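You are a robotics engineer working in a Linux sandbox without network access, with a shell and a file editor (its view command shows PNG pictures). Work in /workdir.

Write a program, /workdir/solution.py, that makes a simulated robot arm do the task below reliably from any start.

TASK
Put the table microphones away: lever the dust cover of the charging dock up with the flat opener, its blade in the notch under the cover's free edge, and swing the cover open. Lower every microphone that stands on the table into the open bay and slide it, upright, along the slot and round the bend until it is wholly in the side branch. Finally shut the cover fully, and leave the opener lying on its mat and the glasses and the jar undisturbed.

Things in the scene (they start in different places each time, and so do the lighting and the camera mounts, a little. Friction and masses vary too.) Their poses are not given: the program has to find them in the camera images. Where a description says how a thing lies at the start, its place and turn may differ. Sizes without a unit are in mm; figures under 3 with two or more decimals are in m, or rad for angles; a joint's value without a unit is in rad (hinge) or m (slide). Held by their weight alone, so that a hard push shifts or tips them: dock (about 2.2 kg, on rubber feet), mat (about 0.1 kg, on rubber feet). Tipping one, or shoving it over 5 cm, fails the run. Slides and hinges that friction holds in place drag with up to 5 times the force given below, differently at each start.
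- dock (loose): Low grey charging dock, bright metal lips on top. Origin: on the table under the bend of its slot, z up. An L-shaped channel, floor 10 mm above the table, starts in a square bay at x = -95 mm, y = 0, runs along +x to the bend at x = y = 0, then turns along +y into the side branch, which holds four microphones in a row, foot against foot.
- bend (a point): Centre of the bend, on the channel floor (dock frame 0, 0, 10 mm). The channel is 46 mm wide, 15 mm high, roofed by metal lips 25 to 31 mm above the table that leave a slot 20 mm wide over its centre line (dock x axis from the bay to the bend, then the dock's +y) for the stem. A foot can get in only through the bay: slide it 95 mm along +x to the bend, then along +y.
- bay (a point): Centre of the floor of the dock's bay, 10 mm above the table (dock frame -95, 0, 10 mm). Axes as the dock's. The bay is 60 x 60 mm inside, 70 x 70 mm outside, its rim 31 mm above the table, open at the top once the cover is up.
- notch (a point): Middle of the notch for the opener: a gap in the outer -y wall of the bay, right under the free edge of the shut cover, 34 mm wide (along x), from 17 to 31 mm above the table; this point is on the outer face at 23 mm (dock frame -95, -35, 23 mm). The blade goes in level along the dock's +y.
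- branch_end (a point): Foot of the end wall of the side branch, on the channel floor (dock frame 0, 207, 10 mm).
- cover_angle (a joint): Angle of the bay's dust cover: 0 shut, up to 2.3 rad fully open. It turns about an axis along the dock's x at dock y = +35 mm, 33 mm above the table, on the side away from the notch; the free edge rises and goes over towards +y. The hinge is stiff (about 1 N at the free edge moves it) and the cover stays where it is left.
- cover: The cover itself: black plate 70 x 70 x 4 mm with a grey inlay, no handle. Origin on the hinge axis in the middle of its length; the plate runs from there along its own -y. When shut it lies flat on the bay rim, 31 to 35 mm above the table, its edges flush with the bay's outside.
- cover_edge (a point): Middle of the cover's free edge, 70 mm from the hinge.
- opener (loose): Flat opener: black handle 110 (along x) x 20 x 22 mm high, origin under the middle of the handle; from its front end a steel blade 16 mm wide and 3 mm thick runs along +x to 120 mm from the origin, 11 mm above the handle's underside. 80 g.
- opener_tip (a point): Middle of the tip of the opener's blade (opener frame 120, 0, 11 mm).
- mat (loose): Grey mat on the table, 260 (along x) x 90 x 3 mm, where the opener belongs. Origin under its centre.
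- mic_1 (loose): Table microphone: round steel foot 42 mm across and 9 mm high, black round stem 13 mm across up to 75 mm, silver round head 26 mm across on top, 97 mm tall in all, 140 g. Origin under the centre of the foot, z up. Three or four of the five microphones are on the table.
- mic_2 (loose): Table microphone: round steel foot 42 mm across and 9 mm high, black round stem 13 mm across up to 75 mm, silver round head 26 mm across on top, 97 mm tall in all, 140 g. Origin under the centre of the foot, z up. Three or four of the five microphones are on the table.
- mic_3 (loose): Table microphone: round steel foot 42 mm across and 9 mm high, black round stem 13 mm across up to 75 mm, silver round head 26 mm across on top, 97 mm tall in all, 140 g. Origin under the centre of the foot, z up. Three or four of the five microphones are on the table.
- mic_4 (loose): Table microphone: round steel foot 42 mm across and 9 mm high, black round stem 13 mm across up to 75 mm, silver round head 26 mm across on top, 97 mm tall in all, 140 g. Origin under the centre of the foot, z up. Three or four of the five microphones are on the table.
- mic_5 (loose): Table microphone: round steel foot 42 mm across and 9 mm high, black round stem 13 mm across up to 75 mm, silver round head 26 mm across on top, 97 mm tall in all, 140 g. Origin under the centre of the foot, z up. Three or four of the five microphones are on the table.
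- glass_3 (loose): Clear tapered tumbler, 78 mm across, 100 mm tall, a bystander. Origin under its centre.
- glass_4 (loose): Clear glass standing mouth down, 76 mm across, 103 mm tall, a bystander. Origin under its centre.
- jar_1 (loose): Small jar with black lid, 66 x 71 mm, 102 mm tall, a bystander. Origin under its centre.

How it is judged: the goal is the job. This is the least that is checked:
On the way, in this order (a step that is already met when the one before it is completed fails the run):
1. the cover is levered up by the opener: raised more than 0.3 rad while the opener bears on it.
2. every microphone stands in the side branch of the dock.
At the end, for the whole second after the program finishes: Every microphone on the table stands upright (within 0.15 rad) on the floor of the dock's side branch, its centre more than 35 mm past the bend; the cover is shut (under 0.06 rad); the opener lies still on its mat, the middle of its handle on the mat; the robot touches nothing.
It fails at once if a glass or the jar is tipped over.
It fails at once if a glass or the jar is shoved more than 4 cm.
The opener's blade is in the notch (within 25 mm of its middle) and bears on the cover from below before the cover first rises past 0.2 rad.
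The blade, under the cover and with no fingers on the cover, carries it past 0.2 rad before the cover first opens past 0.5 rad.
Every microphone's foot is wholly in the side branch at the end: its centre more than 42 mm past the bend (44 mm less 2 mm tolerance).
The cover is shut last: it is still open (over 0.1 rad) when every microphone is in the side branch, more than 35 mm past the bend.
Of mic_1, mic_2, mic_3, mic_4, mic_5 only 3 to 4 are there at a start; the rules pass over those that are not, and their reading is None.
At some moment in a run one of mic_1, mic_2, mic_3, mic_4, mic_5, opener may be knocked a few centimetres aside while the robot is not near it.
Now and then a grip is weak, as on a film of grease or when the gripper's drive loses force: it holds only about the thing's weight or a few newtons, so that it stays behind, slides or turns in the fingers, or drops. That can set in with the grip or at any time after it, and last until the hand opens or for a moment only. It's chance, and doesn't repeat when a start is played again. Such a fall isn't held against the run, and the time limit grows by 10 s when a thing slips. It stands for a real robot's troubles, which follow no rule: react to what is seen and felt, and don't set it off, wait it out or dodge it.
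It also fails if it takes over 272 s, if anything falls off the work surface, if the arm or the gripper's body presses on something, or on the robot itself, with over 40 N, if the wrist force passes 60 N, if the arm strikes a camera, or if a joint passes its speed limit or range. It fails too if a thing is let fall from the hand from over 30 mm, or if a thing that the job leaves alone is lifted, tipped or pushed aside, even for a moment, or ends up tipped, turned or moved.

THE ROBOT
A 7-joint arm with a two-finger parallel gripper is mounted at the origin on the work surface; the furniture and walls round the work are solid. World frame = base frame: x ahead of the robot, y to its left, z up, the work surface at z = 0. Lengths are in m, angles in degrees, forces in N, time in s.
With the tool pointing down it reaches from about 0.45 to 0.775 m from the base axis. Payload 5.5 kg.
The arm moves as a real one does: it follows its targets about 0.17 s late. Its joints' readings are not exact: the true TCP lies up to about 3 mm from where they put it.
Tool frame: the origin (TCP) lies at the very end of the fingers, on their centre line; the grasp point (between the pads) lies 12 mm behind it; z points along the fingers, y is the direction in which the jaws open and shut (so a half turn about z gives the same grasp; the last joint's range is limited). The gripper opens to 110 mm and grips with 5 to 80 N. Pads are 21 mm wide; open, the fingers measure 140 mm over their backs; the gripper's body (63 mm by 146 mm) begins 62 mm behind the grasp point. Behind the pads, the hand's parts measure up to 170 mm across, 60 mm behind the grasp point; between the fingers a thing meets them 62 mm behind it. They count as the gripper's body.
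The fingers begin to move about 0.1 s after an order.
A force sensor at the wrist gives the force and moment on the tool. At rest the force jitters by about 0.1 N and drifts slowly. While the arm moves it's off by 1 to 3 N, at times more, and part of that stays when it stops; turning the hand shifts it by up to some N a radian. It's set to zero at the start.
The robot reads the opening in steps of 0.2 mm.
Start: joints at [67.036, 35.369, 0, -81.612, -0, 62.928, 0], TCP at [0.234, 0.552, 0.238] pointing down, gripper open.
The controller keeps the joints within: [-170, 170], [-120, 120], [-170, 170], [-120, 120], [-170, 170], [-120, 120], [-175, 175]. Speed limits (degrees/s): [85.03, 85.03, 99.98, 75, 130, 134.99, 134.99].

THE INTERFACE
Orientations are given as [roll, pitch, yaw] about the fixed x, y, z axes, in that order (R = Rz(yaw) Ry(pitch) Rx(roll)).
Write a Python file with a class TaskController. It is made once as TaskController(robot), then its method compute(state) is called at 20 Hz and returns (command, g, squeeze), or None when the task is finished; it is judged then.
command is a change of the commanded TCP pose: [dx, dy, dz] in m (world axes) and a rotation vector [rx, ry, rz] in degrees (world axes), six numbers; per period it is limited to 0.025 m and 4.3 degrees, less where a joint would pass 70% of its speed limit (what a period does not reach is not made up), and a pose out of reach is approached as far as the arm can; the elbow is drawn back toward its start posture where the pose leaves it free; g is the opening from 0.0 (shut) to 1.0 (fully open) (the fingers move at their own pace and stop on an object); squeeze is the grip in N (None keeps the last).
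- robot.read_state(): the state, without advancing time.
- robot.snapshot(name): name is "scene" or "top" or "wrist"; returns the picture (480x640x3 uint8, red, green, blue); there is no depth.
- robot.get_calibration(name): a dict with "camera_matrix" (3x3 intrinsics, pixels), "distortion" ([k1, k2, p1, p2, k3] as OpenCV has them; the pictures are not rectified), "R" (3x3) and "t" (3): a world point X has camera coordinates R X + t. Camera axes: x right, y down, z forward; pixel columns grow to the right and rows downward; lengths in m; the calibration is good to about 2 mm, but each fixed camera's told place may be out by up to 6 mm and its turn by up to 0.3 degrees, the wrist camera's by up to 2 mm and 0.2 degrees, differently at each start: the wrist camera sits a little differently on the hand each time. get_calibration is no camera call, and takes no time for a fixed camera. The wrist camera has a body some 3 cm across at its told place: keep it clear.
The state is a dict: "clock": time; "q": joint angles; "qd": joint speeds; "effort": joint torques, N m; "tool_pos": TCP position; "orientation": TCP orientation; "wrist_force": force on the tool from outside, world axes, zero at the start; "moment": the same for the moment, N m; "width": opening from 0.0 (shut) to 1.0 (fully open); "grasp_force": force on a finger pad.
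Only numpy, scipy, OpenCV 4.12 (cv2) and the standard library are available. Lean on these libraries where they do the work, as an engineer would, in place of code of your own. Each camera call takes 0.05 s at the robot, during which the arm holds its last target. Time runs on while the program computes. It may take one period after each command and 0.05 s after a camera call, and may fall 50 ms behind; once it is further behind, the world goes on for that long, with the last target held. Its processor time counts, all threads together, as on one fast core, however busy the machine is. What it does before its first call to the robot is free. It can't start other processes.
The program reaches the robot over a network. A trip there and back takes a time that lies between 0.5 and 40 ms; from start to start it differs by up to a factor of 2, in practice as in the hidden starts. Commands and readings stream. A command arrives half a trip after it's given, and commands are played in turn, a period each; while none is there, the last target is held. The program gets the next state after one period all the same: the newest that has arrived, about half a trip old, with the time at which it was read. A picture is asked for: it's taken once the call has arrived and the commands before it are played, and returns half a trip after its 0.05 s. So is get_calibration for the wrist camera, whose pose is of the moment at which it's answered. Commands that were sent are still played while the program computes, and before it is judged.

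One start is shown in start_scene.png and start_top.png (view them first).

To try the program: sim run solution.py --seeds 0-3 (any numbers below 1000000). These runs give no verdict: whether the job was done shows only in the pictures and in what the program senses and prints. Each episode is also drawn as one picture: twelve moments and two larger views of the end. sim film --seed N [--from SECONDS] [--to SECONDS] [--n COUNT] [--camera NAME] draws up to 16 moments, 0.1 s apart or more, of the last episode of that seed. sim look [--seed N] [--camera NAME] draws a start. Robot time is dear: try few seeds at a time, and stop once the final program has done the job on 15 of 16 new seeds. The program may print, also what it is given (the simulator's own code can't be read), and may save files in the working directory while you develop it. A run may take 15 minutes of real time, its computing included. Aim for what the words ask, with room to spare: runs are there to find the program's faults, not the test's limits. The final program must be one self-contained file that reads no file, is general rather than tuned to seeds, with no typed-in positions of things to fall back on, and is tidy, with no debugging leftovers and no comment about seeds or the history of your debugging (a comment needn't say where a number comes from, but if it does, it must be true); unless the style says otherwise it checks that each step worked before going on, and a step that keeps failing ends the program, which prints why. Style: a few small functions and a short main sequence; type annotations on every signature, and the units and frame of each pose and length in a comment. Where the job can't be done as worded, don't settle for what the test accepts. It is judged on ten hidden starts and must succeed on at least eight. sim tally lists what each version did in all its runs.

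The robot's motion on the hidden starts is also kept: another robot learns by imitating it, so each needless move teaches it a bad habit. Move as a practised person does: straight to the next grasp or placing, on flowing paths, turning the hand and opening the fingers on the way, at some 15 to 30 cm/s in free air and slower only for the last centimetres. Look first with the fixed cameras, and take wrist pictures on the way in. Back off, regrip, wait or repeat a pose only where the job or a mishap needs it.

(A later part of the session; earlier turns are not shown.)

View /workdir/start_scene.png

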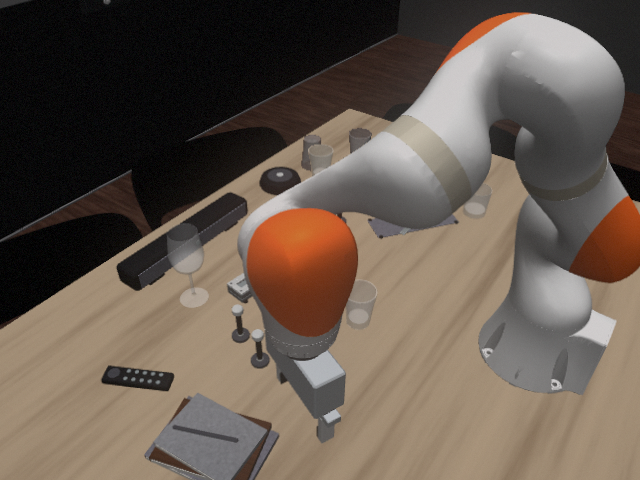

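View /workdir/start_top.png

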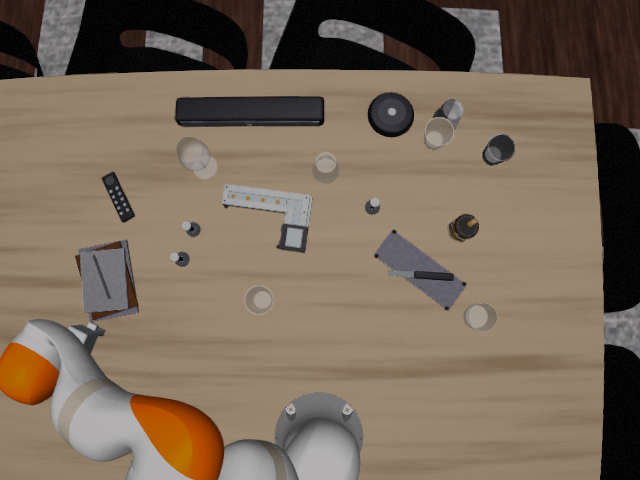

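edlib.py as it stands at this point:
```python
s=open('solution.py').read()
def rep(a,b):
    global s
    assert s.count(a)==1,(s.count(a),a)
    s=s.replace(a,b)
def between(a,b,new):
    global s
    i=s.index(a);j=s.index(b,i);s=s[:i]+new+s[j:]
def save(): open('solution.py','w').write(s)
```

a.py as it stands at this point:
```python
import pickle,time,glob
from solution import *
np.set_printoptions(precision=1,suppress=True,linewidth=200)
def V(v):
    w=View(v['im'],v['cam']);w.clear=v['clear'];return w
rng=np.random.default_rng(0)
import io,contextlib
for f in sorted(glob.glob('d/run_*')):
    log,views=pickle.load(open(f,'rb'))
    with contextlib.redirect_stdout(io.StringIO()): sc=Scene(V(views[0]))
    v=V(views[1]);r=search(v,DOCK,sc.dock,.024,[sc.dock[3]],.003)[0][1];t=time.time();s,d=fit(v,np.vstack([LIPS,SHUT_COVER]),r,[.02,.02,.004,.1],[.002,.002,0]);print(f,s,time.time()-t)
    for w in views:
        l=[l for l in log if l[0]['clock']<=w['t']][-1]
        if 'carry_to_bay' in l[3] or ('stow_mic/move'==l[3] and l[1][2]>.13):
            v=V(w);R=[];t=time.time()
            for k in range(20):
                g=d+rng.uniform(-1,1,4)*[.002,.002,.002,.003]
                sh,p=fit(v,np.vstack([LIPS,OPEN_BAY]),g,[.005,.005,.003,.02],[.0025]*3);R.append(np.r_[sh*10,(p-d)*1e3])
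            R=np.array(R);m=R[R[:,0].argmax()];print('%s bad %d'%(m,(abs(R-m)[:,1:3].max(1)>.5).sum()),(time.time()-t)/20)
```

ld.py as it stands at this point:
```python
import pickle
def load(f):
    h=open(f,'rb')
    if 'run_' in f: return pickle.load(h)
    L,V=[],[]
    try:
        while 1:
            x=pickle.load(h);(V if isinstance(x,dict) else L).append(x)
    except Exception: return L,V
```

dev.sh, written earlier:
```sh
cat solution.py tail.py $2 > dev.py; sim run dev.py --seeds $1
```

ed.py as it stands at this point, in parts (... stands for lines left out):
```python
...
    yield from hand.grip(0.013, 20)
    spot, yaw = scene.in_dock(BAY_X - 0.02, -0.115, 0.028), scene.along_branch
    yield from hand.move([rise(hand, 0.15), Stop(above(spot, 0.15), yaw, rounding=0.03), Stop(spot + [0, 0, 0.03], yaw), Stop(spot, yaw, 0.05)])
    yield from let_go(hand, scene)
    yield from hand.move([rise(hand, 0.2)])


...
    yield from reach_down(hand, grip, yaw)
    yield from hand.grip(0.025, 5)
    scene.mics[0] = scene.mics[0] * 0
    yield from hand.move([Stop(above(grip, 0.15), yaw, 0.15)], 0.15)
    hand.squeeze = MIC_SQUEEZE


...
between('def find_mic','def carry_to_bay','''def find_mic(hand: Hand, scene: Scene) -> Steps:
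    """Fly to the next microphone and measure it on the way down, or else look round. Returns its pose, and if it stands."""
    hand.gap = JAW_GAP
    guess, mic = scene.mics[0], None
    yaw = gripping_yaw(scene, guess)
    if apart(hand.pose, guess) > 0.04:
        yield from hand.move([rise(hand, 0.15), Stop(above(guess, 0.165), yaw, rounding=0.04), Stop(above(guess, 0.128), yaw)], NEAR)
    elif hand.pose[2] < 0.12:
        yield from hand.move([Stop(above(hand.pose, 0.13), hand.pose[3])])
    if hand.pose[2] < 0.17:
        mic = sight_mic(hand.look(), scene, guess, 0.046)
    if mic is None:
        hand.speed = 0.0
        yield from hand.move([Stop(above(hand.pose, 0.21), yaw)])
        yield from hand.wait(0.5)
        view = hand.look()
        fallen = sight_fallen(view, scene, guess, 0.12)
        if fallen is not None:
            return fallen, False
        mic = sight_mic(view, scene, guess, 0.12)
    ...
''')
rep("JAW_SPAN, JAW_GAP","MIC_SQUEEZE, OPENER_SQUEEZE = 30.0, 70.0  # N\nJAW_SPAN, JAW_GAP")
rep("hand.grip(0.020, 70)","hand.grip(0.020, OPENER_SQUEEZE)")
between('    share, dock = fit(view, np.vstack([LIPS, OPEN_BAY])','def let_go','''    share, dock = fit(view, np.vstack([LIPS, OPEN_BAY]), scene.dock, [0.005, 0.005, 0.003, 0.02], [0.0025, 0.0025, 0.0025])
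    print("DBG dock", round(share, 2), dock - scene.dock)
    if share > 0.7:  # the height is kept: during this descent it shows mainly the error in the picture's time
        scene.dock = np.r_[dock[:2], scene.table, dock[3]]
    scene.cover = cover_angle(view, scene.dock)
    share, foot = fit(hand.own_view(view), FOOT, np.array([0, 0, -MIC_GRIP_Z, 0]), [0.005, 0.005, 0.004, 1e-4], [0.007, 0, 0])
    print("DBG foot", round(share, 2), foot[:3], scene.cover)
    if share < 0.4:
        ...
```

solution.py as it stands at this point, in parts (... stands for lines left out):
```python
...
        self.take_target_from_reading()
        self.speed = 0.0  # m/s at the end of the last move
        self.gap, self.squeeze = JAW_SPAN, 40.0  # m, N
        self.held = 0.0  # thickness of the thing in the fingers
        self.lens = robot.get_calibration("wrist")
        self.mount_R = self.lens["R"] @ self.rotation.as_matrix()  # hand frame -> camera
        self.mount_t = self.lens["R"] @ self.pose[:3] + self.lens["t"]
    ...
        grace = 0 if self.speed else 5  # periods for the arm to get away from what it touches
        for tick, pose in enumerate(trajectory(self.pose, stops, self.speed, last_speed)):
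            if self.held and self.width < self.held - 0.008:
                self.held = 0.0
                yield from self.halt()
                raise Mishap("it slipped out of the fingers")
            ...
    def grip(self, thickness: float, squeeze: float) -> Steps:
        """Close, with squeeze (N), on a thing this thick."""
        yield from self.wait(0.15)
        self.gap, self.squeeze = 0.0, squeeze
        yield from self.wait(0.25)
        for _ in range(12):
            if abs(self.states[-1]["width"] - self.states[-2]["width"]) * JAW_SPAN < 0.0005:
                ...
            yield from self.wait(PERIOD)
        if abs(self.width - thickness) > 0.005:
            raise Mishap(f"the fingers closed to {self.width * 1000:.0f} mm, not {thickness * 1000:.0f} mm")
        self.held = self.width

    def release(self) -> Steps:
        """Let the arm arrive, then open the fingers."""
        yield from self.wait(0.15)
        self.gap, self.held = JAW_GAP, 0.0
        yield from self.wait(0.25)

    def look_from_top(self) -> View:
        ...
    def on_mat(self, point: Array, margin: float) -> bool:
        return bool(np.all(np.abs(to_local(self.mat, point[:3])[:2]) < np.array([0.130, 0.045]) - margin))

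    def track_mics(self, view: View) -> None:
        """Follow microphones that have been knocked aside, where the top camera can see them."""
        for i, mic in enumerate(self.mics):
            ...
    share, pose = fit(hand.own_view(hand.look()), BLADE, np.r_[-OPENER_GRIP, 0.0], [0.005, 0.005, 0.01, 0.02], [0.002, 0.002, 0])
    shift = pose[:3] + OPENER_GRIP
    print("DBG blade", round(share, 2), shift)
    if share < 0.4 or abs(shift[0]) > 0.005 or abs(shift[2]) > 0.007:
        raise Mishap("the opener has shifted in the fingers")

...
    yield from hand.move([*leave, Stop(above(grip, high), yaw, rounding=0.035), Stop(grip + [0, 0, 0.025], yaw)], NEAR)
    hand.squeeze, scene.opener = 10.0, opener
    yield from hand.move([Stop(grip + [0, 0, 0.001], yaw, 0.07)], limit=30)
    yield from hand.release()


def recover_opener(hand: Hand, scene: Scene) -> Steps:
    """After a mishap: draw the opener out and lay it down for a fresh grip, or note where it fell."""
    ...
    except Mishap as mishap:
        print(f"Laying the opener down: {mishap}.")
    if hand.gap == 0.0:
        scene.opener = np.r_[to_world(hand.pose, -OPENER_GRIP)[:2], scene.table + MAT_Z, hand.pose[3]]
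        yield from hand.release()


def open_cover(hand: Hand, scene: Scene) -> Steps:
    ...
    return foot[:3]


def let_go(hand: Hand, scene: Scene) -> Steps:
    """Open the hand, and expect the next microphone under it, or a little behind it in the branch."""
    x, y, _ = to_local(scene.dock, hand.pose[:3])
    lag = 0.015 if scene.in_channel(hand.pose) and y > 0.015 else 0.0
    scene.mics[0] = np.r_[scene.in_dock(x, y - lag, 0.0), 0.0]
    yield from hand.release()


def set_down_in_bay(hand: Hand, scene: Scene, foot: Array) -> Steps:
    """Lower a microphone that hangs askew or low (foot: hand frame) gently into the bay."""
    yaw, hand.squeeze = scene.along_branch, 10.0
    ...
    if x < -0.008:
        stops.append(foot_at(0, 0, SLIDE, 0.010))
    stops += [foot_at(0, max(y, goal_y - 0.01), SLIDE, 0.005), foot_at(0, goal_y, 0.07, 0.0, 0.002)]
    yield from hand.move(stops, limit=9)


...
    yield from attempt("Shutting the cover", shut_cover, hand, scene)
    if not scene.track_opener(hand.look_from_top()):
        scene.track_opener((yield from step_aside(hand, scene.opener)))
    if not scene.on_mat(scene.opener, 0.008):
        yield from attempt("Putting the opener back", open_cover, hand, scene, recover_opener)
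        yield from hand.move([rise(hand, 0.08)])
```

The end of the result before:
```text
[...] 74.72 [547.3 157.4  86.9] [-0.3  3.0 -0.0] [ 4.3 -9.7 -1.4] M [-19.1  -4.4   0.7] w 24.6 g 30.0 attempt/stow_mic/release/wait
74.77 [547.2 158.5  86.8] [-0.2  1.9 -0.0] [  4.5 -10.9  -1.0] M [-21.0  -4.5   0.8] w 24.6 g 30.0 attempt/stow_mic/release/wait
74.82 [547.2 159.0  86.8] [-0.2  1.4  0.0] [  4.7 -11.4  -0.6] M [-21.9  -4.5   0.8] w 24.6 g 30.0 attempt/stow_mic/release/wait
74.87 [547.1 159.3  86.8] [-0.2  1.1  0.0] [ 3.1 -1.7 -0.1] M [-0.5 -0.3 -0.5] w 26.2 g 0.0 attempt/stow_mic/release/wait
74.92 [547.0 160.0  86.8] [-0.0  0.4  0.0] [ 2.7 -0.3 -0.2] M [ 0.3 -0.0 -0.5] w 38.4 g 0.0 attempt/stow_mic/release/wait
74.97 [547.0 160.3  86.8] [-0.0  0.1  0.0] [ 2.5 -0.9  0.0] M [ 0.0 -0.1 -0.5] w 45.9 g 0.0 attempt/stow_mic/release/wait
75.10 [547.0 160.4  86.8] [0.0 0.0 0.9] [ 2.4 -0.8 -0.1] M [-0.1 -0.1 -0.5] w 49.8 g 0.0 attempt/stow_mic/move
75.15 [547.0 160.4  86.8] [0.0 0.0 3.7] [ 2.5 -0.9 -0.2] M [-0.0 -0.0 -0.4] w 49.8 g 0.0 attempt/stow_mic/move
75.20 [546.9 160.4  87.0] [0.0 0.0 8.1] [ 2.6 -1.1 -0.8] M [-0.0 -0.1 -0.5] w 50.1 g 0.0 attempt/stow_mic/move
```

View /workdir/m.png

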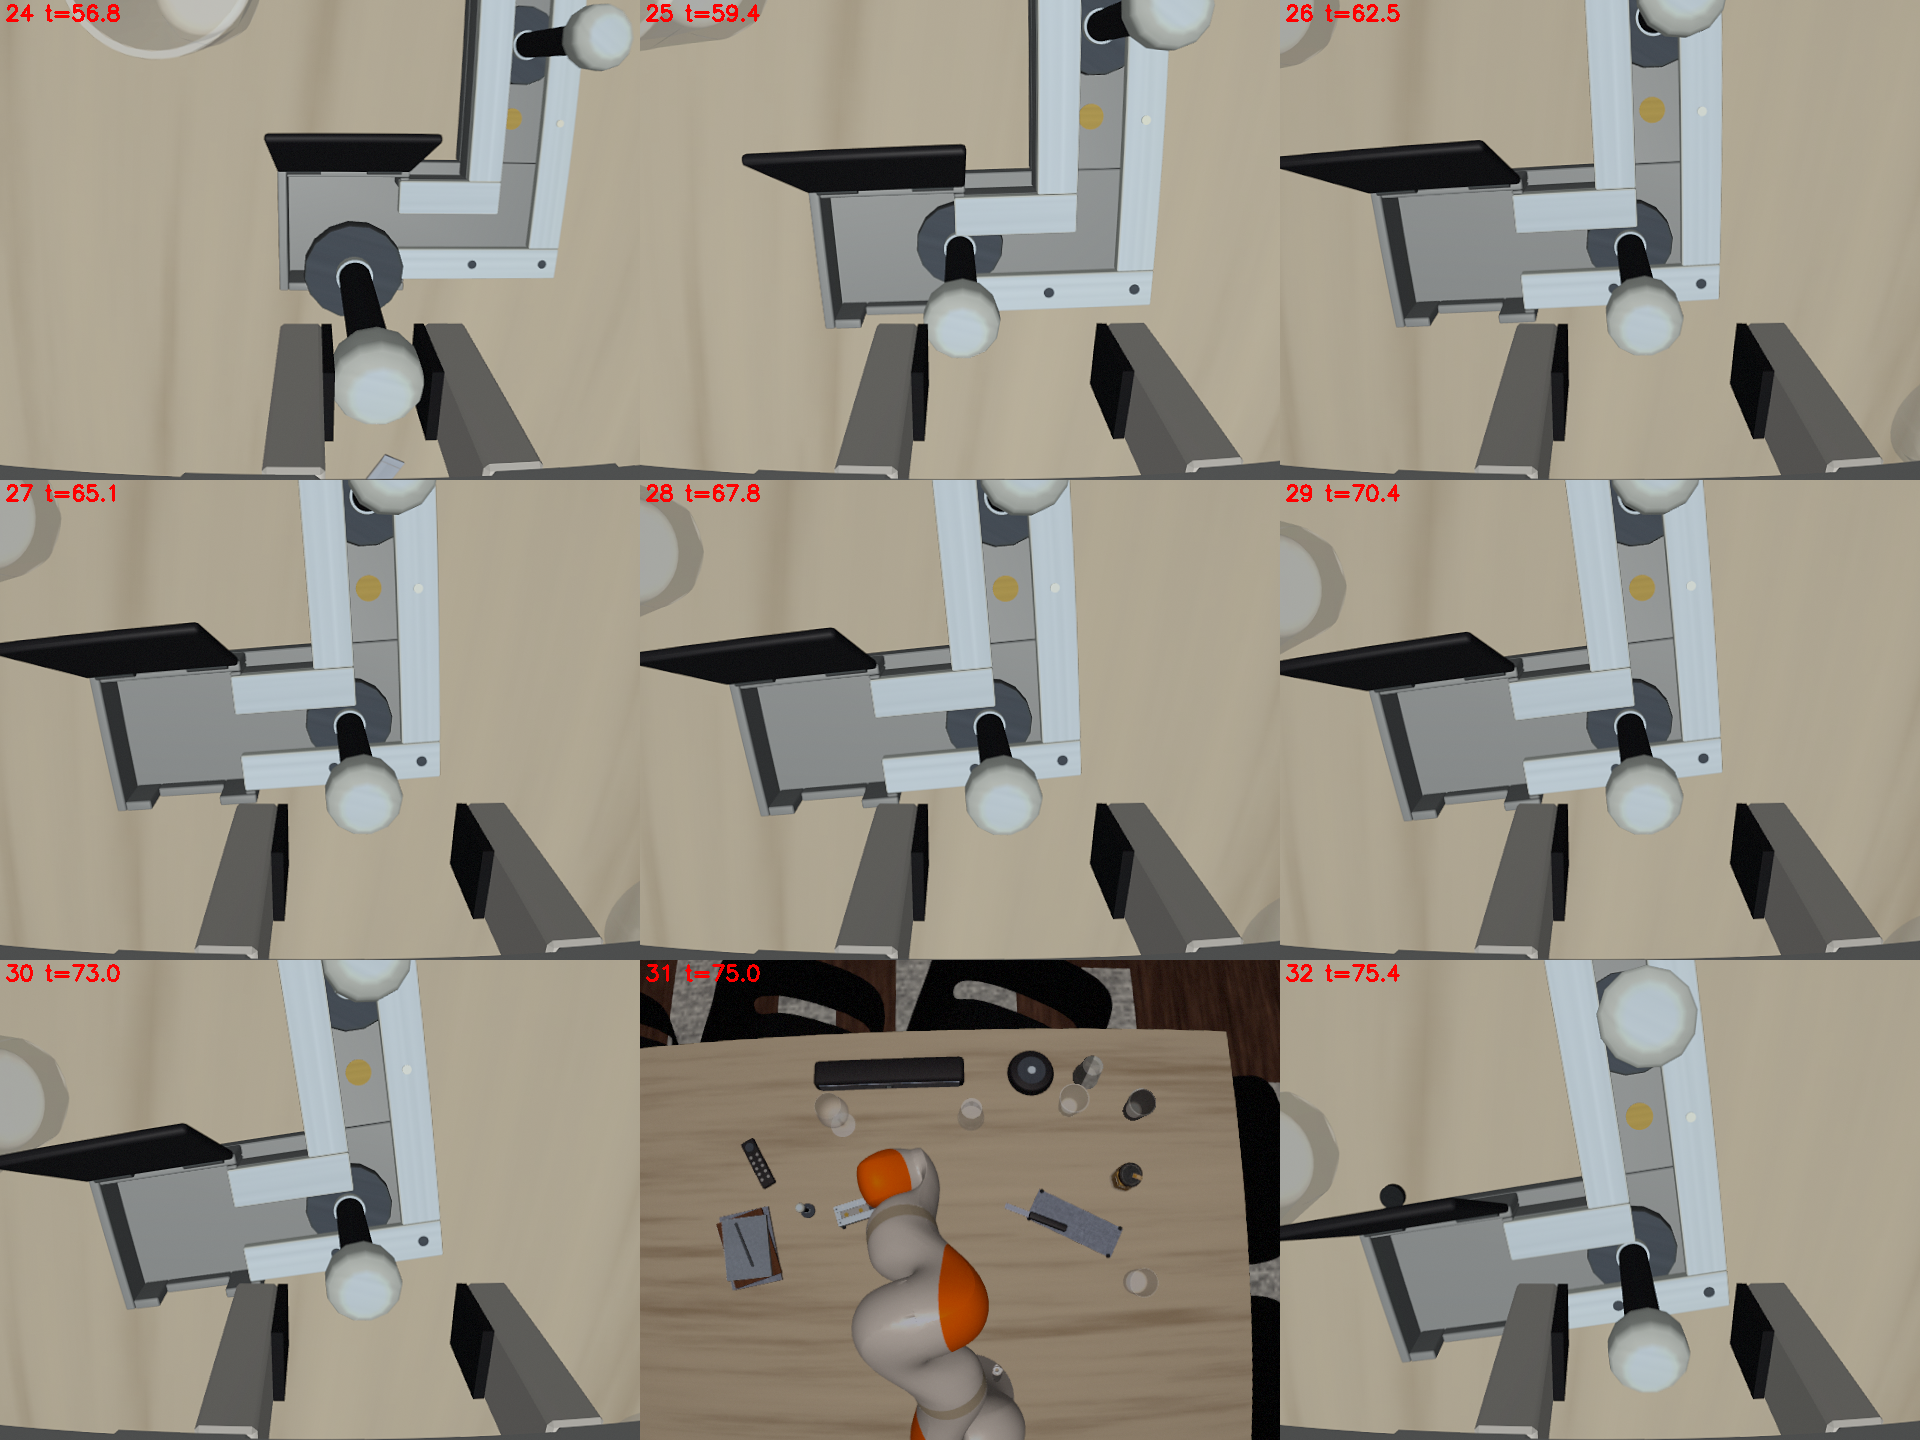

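```bash
cd /workdir; cat > ed.py <<'E'
from edlib import *
rep('''    def track_mics(''','''    def track_dock(self, view: View) -> None:
        """Measure the open dock again in a wrist picture; a mishap may have shifted it."""
        outline, doubt, spread = np.vstack([LIPS, OPEN_BAY]), [0.005, 0.005, 0.003, 0.02], [0.0025] * 3
        share, dock = fit(view, outline, self.dock, doubt, spread)
        if share < 0.8:
            starts = [self.dock + [x, y, 0, 0] for x in (-0.008, 0, 0.008) for y in (-0.016, -0.008, 0, 0.008, 0.016)]
            share, dock = max((fit(view, outline, start, doubt, spread) for start in starts), key=lambda result: result[0])
        print("DBG dock", round(share, 2), dock - self.dock)
        if share > 0.7:  # the height is kept: in a descent it shows mainly the error in the picture's time
            self.dock = np.r_[dock[:2], self.table, dock[3]]

    def track_mics(''')
between('    share, dock = fit(view, np.vstack([LIPS, OPEN_BAY]), scene.dock','    scene.cover = cover_angle(view, scene.dock)\n    share, foot','    scene.track_dock(view)\n')
between('    guess, mic = scene.mics[0], None','        yield from hand.wait(0.5)\n        view','''    guess, mic = scene.mics[0], None
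    yaw = gripping_yaw(scene, guess)
    if guess[2] < 0.05:  # it has not been dropped from a height
        if apart(hand.pose, guess) > 0.04:
            yield from hand.move([rise(hand, 0.15), Stop(above(guess, 0.165), yaw, rounding=0.04), Stop(above(guess, 0.128), yaw)], NEAR)
        else:
            yield from hand.move([Stop(above(hand.pose, 0.13), hand.pose[3])])
        view = hand.look()
        if scene.in_channel(guess):
            scene.track_dock(view)
        mic = sight_mic(view, scene, guess, 0.046)
    if mic is None:
        hand.speed = 0.0
        yield from hand.move([Stop(above(guess, 0.21), yaw)])
''')
rep('''    yield from hand.move([Stop(above(grip, 0.15), yaw, 0.15)], 0.15)
    hand.squeeze = MIC_SQUEEZE
''','''    yield from hand.move([Stop(above(grip, 0.15), yaw, 0.15)], 0.15)
''')
rep('''                self.held = 0.0
                yield from self.halt()''','''                self.held, self.parted = 0.0, np.r_[self.state["tool_pos"], self.pose[3]]
                yield from self.halt()''')
rep('''        self.held = self.width
''','''        self.held = self.width
''')
rep('''        self.gap, self.squeeze = 0.0, squeeze
''','''        self.gap, self.squeeze, self.parted = 0.0, squeeze, self.pose[:4]
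''')
rep('''        self.gap, self.held = JAW_GAP, 0.0
''','''        self.gap, self.held, self.parted = JAW_GAP, 0.0, self.pose[:4] if self.held else self.parted
''')
rep("        self.lens = robot.get_cal","        self.parted = self.pose[:4]  # the hand's pose when it last parted with a thing, or missed it\n        self.lens = robot.get_cal")
between('def let_go','def set_down_in_bay','''def let_go(hand: Hand, scene: Scene) -> Steps:
    """Open the hand, and expect the next microphone where they parted, or a little behind that in the branch."""
    yield from hand.release()
    x, y, z = to_local(scene.dock, hand.parted[:3])
    lag = 0.012 if scene.in_channel(hand.parted) and y > 0.015 else 0.0
    scene.mics[0] = np.r_[scene.in_dock(x, y - lag, z - MIC_GRIP_Z), 0.0]


''')
rep('''    yield from hand.release()
    scene.mics[0] = np.r_[scene.in_dock(0, goal_y - 0.015, FLOOR_Z), 0.0]
''','''    yield from let_go(hand, scene)
''')
rep('''        scene.opener = np.r_[to_world(hand.pose, -OPENER_GRIP)[:2], scene.table + MAT_Z, hand.pose[3]]
        yield from hand.release()
''','''        yield from hand.release()
        scene.opener = np.r_[to_world(hand.parted, -OPENER_GRIP)[:2], scene.table + MAT_Z, hand.parted[3]]
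''')
rep("abs(shift[2]) > 0.007","abs(shift[2]) > 0.005")
rep("scene.opener, 0.008)","scene.opener, 0.012)")
rep("hand.move(stops, limit=9)","hand.move(stops, limit=6.5)")
save()
E
python3 ed.py; cat > fs.py <<'E'
import sys,glob,numpy as np,collections
from ld import load
for f in sys.argv[1:]:
    log,_=load(f);F=np.array([l[0]['wrist_force'] for l in log]);out=[];i=0
    while i<len(log):
        j=i
        while j<len(log) and log[j][3]==log[i][3]: j+=1
        if log[i][3].endswith('/move') and i>20 and j-i>6:
            d=np.linalg.norm(F[i+5:j]-np.median(F[i-20:i],axis=0),axis=1).max();out.append('%s %.1f'%(log[i][3].split('/')[-2][:7],d))
        i=j
    print(f,', '.join(out))
E
python3 fs.py d/run_1*; time sh dev.sh 10-15 | tee o.txt | grep -v "DBG mic in 0.[0-3]"
```

```text
d/run_116477784131.pkl pick_op 2.7, lever_c 3.4, lay_ope 4.9, find_mi 5.6, grip_mi 2.3, carry_t 3.6, slide_m 2.0, find_mi 4.7, grip_mi 1.9, carry_t 3.2, slide_m 2.3, find_mi 4.4, grip_mi 1.5, carry_t 3.6, slide_m 1.8, shut_co 9.7, shut_co 3.7
d/run_141608696887.pkl pick_op 2.9, lever_c 4.8, lay_ope 5.2, find_mi 3.7, grip_mi 1.7, carry_t 3.3, slide_m 2.5, find_mi 4.2, grip_mi 1.9, carry_t 4.1, slide_m 1.9, find_mi 5.2, grip_mi 1.3, carry_t 4.1, slide_m 2.2, find_mi 2.9, shut_co 12.8, shut_co 5.6, pick_op 5.0, lay_ope 2.9
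d/run_148440693244.pkl pick_op 2.8, lever_c 5.4, lay_ope 5.5, find_mi 3.9, grip_mi 1.6, carry_t 3.6, slide_m 2.2, find_mi 3.5, grip_mi 1.7, carry_t 4.6, slide_m 2.0, find_mi 3.9, grip_mi 1.4, carry_t 3.9, slide_m 2.4, find_mi 3.6, grip_mi 1.3, carry_t 3.4, slide_m 1.5, shut_co 14.4, shut_co 5.5
seed 10: ran (46.26 s, 0.81 s of it while the program computed)
  peaks (forces smoothed over 0.04 s; joint_speed as a share of its limit): {'wrist_N': 19.05, 'joint_speed': 0.58}
  printed:
    /workdir/d/rec_408346759656.pkl
    DBG scene 0.8302174210548401 0.9023800492286682 1.0011217594146729 [0.94, 0.94, 0.93, 0.5]
    DBG dock 1.0 [ 0.6236 -0.0122 -0.001  -0.1386] [ 0.0006 -0.0052 -0.001   0.0011]
    DBG opener 1.11 0.99 [ 0.4757 -0.316   0.0027 -4.2472] [0.0031 0.0002 0.0037 0.0114]
    Opening the cover, at 6.9 s: it slipped out of the fingers.
    DBG opener 0.85 1.0 [ 0.4749 -0.3162  0.0026  2.0319] [ 0.0009 -0.002   0.0006  0.083 ]
    DBG blade 0.88 [0.0003 0.0008 0.0019]
    DBG cover 0.525
    DBG cover 1.9000000000000001
    DBG mic 0.88 [ 0.0438 -0.0064  0.0003  0.    ]
    DBG dock 1.0 [-0.0013  0.0021  0.0011 -0.0005]
    DBG foot 0.8 [-0.      0.0003 -0.0737] 1.875
    DBG mic in 0.88 [0.0001 0.0977 0.01  ]
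    DBG mic 0.85 [-0.0021  0.0028  0.0011  0.    ]
    DBG dock 0.94 [-0.0001 -0.0003 -0.0001 -0.0002]
    DBG foot 0.85 [-0.0009 -0.0004 -0.0743] 1.85
    DBG mic in 0.92 [0.0003 0.0961 0.01  ]
    DBG mic 0.78 [-0.0034  0.0029  0.0016 -0.    ]
    DBG dock 0.94 [ 0.0001  0.0002  0.0012 -0.0002]
    DBG foot 0.82 [-0.0006 -0.0001 -0.0755] 1.85
    DBG mic in 0.9 [0.0002 0.053  0.01  ]
    DBG pressed 0.03709513470437706
    DBG shut 0.9285714285714286 [0.0004 0.0004 0.0013 0.0001] 0.07500000000000001
    DBG track opener 0.86 [-0.003  0.    -0.003  0.   ]
    Done.
seed 11: ran (41.77 s, 0.84 s of it while the program computed)
  peaks (forces smoothed over 0.04 s; joint_speed as a share of its limit): {'wrist_N': 15.55, 'joint_speed': 0.57}
  printed:
    /workdir/d/rec_407814256082.pkl
    DBG scene 0.8572419881820679 0.9227085709571838 1.160727620124817 [1.05, 1.02, 0.98, 0.67]
    DBG dock 0.7355072463768116 [ 0.6372  0.0551 -0.0008 -0.1875] [ 0.0142 -0.0019 -0.0008 -0.0129]
    DBG opener 1.2 0.85 [ 0.4307 -0.2088  0.0011 -4.7769] [-0.0025  0.0012  0.0019  0.0053]
    DBG blade 1.0 [ 0.0011 -0.001   0.0016]
    DBG cover 0.525
    DBG cover 1.9000000000000001
    DBG mic 0.83 [-0.0036 -0.0008 -0.0012 -0.    ]
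    DBG dock 0.99 [-0.0029  0.0046  0.0006 -0.0017]
    DBG foot 0.8 [ 0.0007  0.0002 -0.0719] 1.9000000000000001
    DBG mic in 0.45 [-0.0003  0.0971  0.01  ]
    DBG mic 0.82 [-0.0057  0.0034  0.0003 -0.    ]
    DBG dock 0.95 [-0.0001 -0.0008  0.0005  0.0007]
    DBG foot 0.78 [-0.0009 -0.0003 -0.0734] 1.875
    DBG mic in 0.43 [-0.0002  0.0966  0.01  ]
    DBG mic 0.78 [-0.0066  0.0029 -0.0003  0.    ]
    DBG dock 0.93 [0.0003 0.0001 0.0005 0.0004]
    DBG foot 0.75 [-0.0005 -0.0004 -0.0731] 1.875
    DBG mic in 0.5 [-0.0002  0.0539  0.01  ]
    DBG pressed 0.03716824118151533
    DBG shut 0.8584070796460177 [-0.0003  0.0002  0.0015 -0.    ] 0.07500000000000001
    DBG track opener 0.9 [ 0.006 -0.003 -0.003  0.   ]
    Done.
seed 12: ran (51.18 s, 0.79 s of it while the program computed)
  peaks (forces smoothed over 0.04 s; joint_speed as a share of its limit): {'wrist_N': 15.99, 'joint_speed': 0.58}
  printed:
    /workdir/d/rec_408829432870.pkl
    DBG scene 0.8502434492111206 0.904851496219635 0.9784016013145447 [1.12, 1.1, 1.07, 1.02]
    DBG dock 0.9781021897810219 [ 0.6214  0.1001  0.0016 -0.1286] [ 0.0024 -0.0029  0.0016  0.011 ]
    DBG opener 1.14 0.99 [ 0.3856 -0.3229  0.0046 -4.7806] [ 0.0002 -0.004   0.003   0.0016]
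    DBG blade 1.0 [ 0.0005 -0.0004  0.0007]
    DBG cover 0.525
    DBG cover 1.9000000000000001
    DBG mic 0.79 [ 0.002  -0.0004 -0.0021  0.    ]
    DBG dock 1.0 [-0.0015  0.0024 -0.0003 -0.0006]
    DBG foot 0.8 [ 0.0004  0.0003 -0.0717] 1.9000000000000001
    DBG mic in 0.9 [-0.0004  0.0978  0.01  ]
    DBG mic 0.77 [-0.0041  0.0006  0.0002 -0.    ]
    DBG dock 0.94 [-0.     -0.0003  0.001   0.0001]
    DBG foot 0.84 [-0.0005 -0.0002 -0.0747] 1.875
    DBG mic in 0.88 [-0.0001  0.0961  0.01  ]
    DBG mic 0.78 [-0.0007 -0.0017 -0.0021  0.    ]
    DBG dock 0.94 [0.0001 0.     0.001  0.    ]
    DBG foot 0.79 [ 0.001  -0.0002 -0.0723] 1.875
    DBG mic in 0.9 [0.     0.0947 0.01  ]
    DBG mic 0.73 [-0.0045  0.0013  0.     -0.    ]
    DBG dock 0.94 [-0.0001 -0.0002 -0.0003  0.0003]
    DBG foot 0.82 [-0.0002  0.     -0.0744] 1.875
    DBG mic in 0.93 [-0.0001  0.0523  0.01  ]
    DBG pressed 0.03461027526838501
    DBG shut 0.9285714285714286 [ 0.0005  0.0005 -0.0001 -0.0005] 0.05000000000000001
    DBG track opener 0.89 [ 0.     0.003 -0.003  0.   ]
    Done.
seed 13: ran (50.25 s, 0.82 s of it while the program computed)
  peaks (forces smoothed over 0.04 s; joint_speed as a share of its limit): {'wrist_N': 20.82, 'joint_speed': 0.57}
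  printed:
    /workdir/d/rec_408851522860.pkl
    DBG scene 0.853603184223175 0.9091293811798096 0.9119943380355835 [1.0, 1.0, 0.97, 0.96]
    DBG dock 1.0 [ 0.6259  0.0344  0.0016 -0.0967] [-0.0051 -0.0026  0.0016  0.0081]
    DBG opener 1.21 1.0 [ 0.4203 -0.2401  0.0038 -4.805 ] [ 0.0004 -0.0005  0.0022  0.0121]
    DBG blade 0.94 [ 0.0002 -0.0011  0.0005]
    DBG cover 0.475
    DBG cover 1.9000000000000001
    DBG mic 0.78 [-0.0004  0.0009 -0.0008 -0.    ]
    DBG dock 1.0 [-0.0002  0.0003  0.0011  0.0004]
    DBG foot 0.8 [ 0.0001 -0.     -0.0731] 1.9500000000000002
    DBG mic in 0.9 [-0.0001  0.0974  0.01  ]
    DBG mic 0.77 [-0.0041 -0.      0.0012  0.    ]
    DBG dock 0.96 [-0.0001 -0.0002  0.001   0.0002]
    DBG foot 0.78 [-0.0006 -0.0004 -0.0756] 1.9500000000000002
    DBG mic in 0.83 [-0.0006  0.0957  0.01  ]
    DBG mic 0.72 [-0.0012 -0.0014 -0.      0.    ]
    DBG dock 0.93 [0.     0.0003 0.0011 0.    ]
    DBG foot 0.84 [ 0.0003 -0.0005 -0.0741] 1.9500000000000002
    DBG mic in 0.85 [-0.0006  0.0954  0.01  ]
    DBG mic 0.71 [-0.0019  0.0004  0.0006 -0.    ]
    DBG dock 0.95 [ 0.0001 -0.0002  0.001   0.    ]
    DBG foot 0.76 [-0.0006 -0.0003 -0.0751] 1.9500000000000002
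    DBG mic in 0.87 [-0.0007  0.0537  0.01  ]
    DBG pressed 0.034488319623786796
    DBG shut 0.9375 [ 0.0002  0.0002 -0.0003  0.0005] 0.05000000000000001
    DBG track opener 0.9 [ 0.003  0.    -0.003  0.   ]
    Done.
seed 14: ran (58.36 s, 0.78 s of it while the program computed)
  peaks (forces smoothed over 0.04 s; joint_speed as a share of its limit): {'wrist_N': 17.36, 'joint_speed': 0.57}
  printed:
    /workdir/d/rec_496669601151.pkl
    DBG scene 0.8604286909103394 0.9087105989456177 0.8934064507484436 [1.07, 1.03, 0.99, 0.98]
    DBG dock 1.0 [0.6173 0.0051 0.0003 0.1463] [ 0.0073 -0.0079  0.0003  0.0067]
    DBG opener 1.02 0.96 [ 0.4759 -0.2981  0.0025 -4.4114] [-0.0014  0.0018  0.0022 -0.0132]
    DBG blade 0.99 [-0.0037 -0.0024 -0.0086]
    Opening the cover, at 7.2 s: the opener has shifted in the fingers.
    DBG opener 0.94 0.95 [ 0.4882 -0.2649  0.0023  1.3959] [ 0.0009  0.0001 -0.001  -0.0003]
    DBG blade 0.9 [ 0.0003 -0.0021  0.0014]
    DBG cover 0.525
    DBG cover 1.9000000000000001
    DBG mic 0.84 [-0.003   0.0032  0.0003  0.    ]
    DBG dock 1.0 [-0.0017  0.0023 -0.0001 -0.0018]
    DBG foot 0.76 [-0.0003  0.0002 -0.0736] 1.875
    DBG mic in 0.9 [-0.      0.0972  0.01  ]
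    DBG mic 0.81 [-0.0032  0.0046  0.0005 -0.    ]
    DBG dock 0.96 [ 0.0004 -0.0003  0.0012 -0.0004]
    DBG foot 0.8 [-0.0009 -0.0005 -0.0749] 1.85
    DBG mic in 0.85 [-0.0005  0.0961  0.01  ]
    DBG mic 0.77 [-0.0028  0.003   0.0018 -0.    ]
    DBG dock 0.96 [-0.      0.0001  0.0012 -0.0004]
    DBG foot 0.84 [-0.0006 -0.0003 -0.0756] 1.85
    DBG mic in 0.9 [-0.0004  0.0955  0.01  ]
    DBG mic 0.79 [-0.0034  0.0037  0.0022  0.    ]
    Stowing a microphone, at 45.8 s: it slipped out of the fingers.
    DBG mic 0.82 [ 0.0011 -0.0001 -0.0214  0.    ]
    DBG dock 0.93 [-0.0001  0.      0.0012  0.0003]
    DBG foot 0.78 [-0.0007 -0.0004 -0.0754] 1.85
    DBG mic in 0.98 [-0.0004  0.0535  0.01  ]
    DBG pressed 0.03586349168150331
    DBG shut 0.9285714285714286 [0.0004 0.0005 0.0005 0.0002] 0.07500000000000001
    DBG track opener 0.99 [ 0.003 -0.003 -0.003  0.   ]
    Done.
seed 15: ran (60.93 s, 1.11 s of it while the program computed)
  peaks (forces smoothed over 0.04 s; joint_speed as a share of its limit): {'wrist_N': 19.98, 'joint_speed': 0.58}
  printed:
    /workdir/d/rec_506148549739.pkl
    DBG scene 0.8560356497764587 0.9043658375740051 0.709441065788269 [0.98, 0.97, 0.92, 0.5]
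    DBG dock 0.6807692307692308 [ 0.614   0.0676  0.0007 -0.1789] [ 0.004  -0.0054  0.0007 -0.0044]
    DBG opener 0.95 0.99 [ 0.4143 -0.3448  0.0026 -4.5238] [-0.0027 -0.0003  0.0019  0.0141]
    DBG blade 0.97 [0.0015 0.0006 0.0014]
    DBG cover 0.6000000000000001
    DBG cover 1.7000000000000002
    DBG mic 0.7 [-0.0042  0.0026 -0.0019 -0.    ]
    DBG dock 0.96 [-0.0062  0.0046  0.0002 -0.0027]
    DBG foot 0.77 [-0.0003  0.0007 -0.0712] 1.9000000000000001
    DBG mic in 0.52 [0.0004 0.0965 0.01  ]
    DBG mic 0.73 [-0.0069  0.0041 -0.0006 -0.    ]
    DBG dock 0.93 [ 0.0007 -0.0011  0.0006 -0.0001]
    DBG foot 0.76 [-0.0003 -0.0006 -0.0729] 1.875
    DBG mic in 0.47 [0.0005 0.0961 0.01  ]
    DBG mic 0.72 [-0.0076  0.0056 -0.003   0.    ]
    DBG dock 0.95 [-0.0002 -0.0001  0.0007 -0.0001]
    DBG foot 0.8 [-0.0009 -0.0009 -0.0705] 1.875
    DBG mic in 0.48 [0.0004 0.0534 0.01  ]
    DBG pressed 0.035425055800876855
    DBG shut 1.0 [ 0.0005  0.0007  0.0025 -0.0008] 0.07500000000000001
    Shutting the cover, at 42.0 s: the cover is not flat.
    DBG pressed 0.03541499289213482
    DBG shut 1.0 [ 0.0004  0.0006  0.0025 -0.0007] 0.07500000000000001
    Shutting the cover, at 44.9 s: the cover is not flat.
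    DBG pressed 0.03541490549032596
    DBG shut 1.0 [ 0.0005  0.0007  0.0025 -0.0009] 0.07500000000000001
    Shutting the cover, at 47.8 s: the cover is not flat.
    DBG pressed 0.03541395626236145
    DBG shut 1.0 [ 0.0005  0.0008  0.0026 -0.0006] 0.07500000000000001
    Shutting the cover, at 50.8 s: the cover is not flat.
    DBG pressed 0.03541529514811195
    DBG shut 1.0 [ 0.0005  0.0008  0.0026 -0.0006] 0.07500000000000001
    Shutting the cover, at 53.7 s: the cover is not flat.
    DBG pressed 0.035414401556859376
    DBG shut 1.0 [ 0.0005  0.0008  0.0035 -0.0005] 0.07500000000000001
    Shutting the cover, at 56.7 s: the cover is not flat.
    DBG pressed 0.03541485951565165
    DBG shut 1.0 [ 0.0005  0.0008  0.0026 -0.0005] 0.07500000000000001
    Shutting the cover, at 59.6 s: the cover is not flat.
    Stopped: shutting the cover failed 7 times.
seed 10 drawn, picture: /workdir/pics/film_36_10.png
seed 11 drawn, picture: /workdir/pics/film_36_11.png
seed 12 drawn, picture: /workdir/pics/film_36_12.png
seed 13 drawn, picture: /workdir/pics/film_36_13.png
seed 14 drawn, picture: /workdir/pics/film_36_14.png
seed 15 drawn, picture: /workdir/pics/film_36_15.png
6 run

real	3m39.608s
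user	0m0.036s
sys	0m0.015s
```

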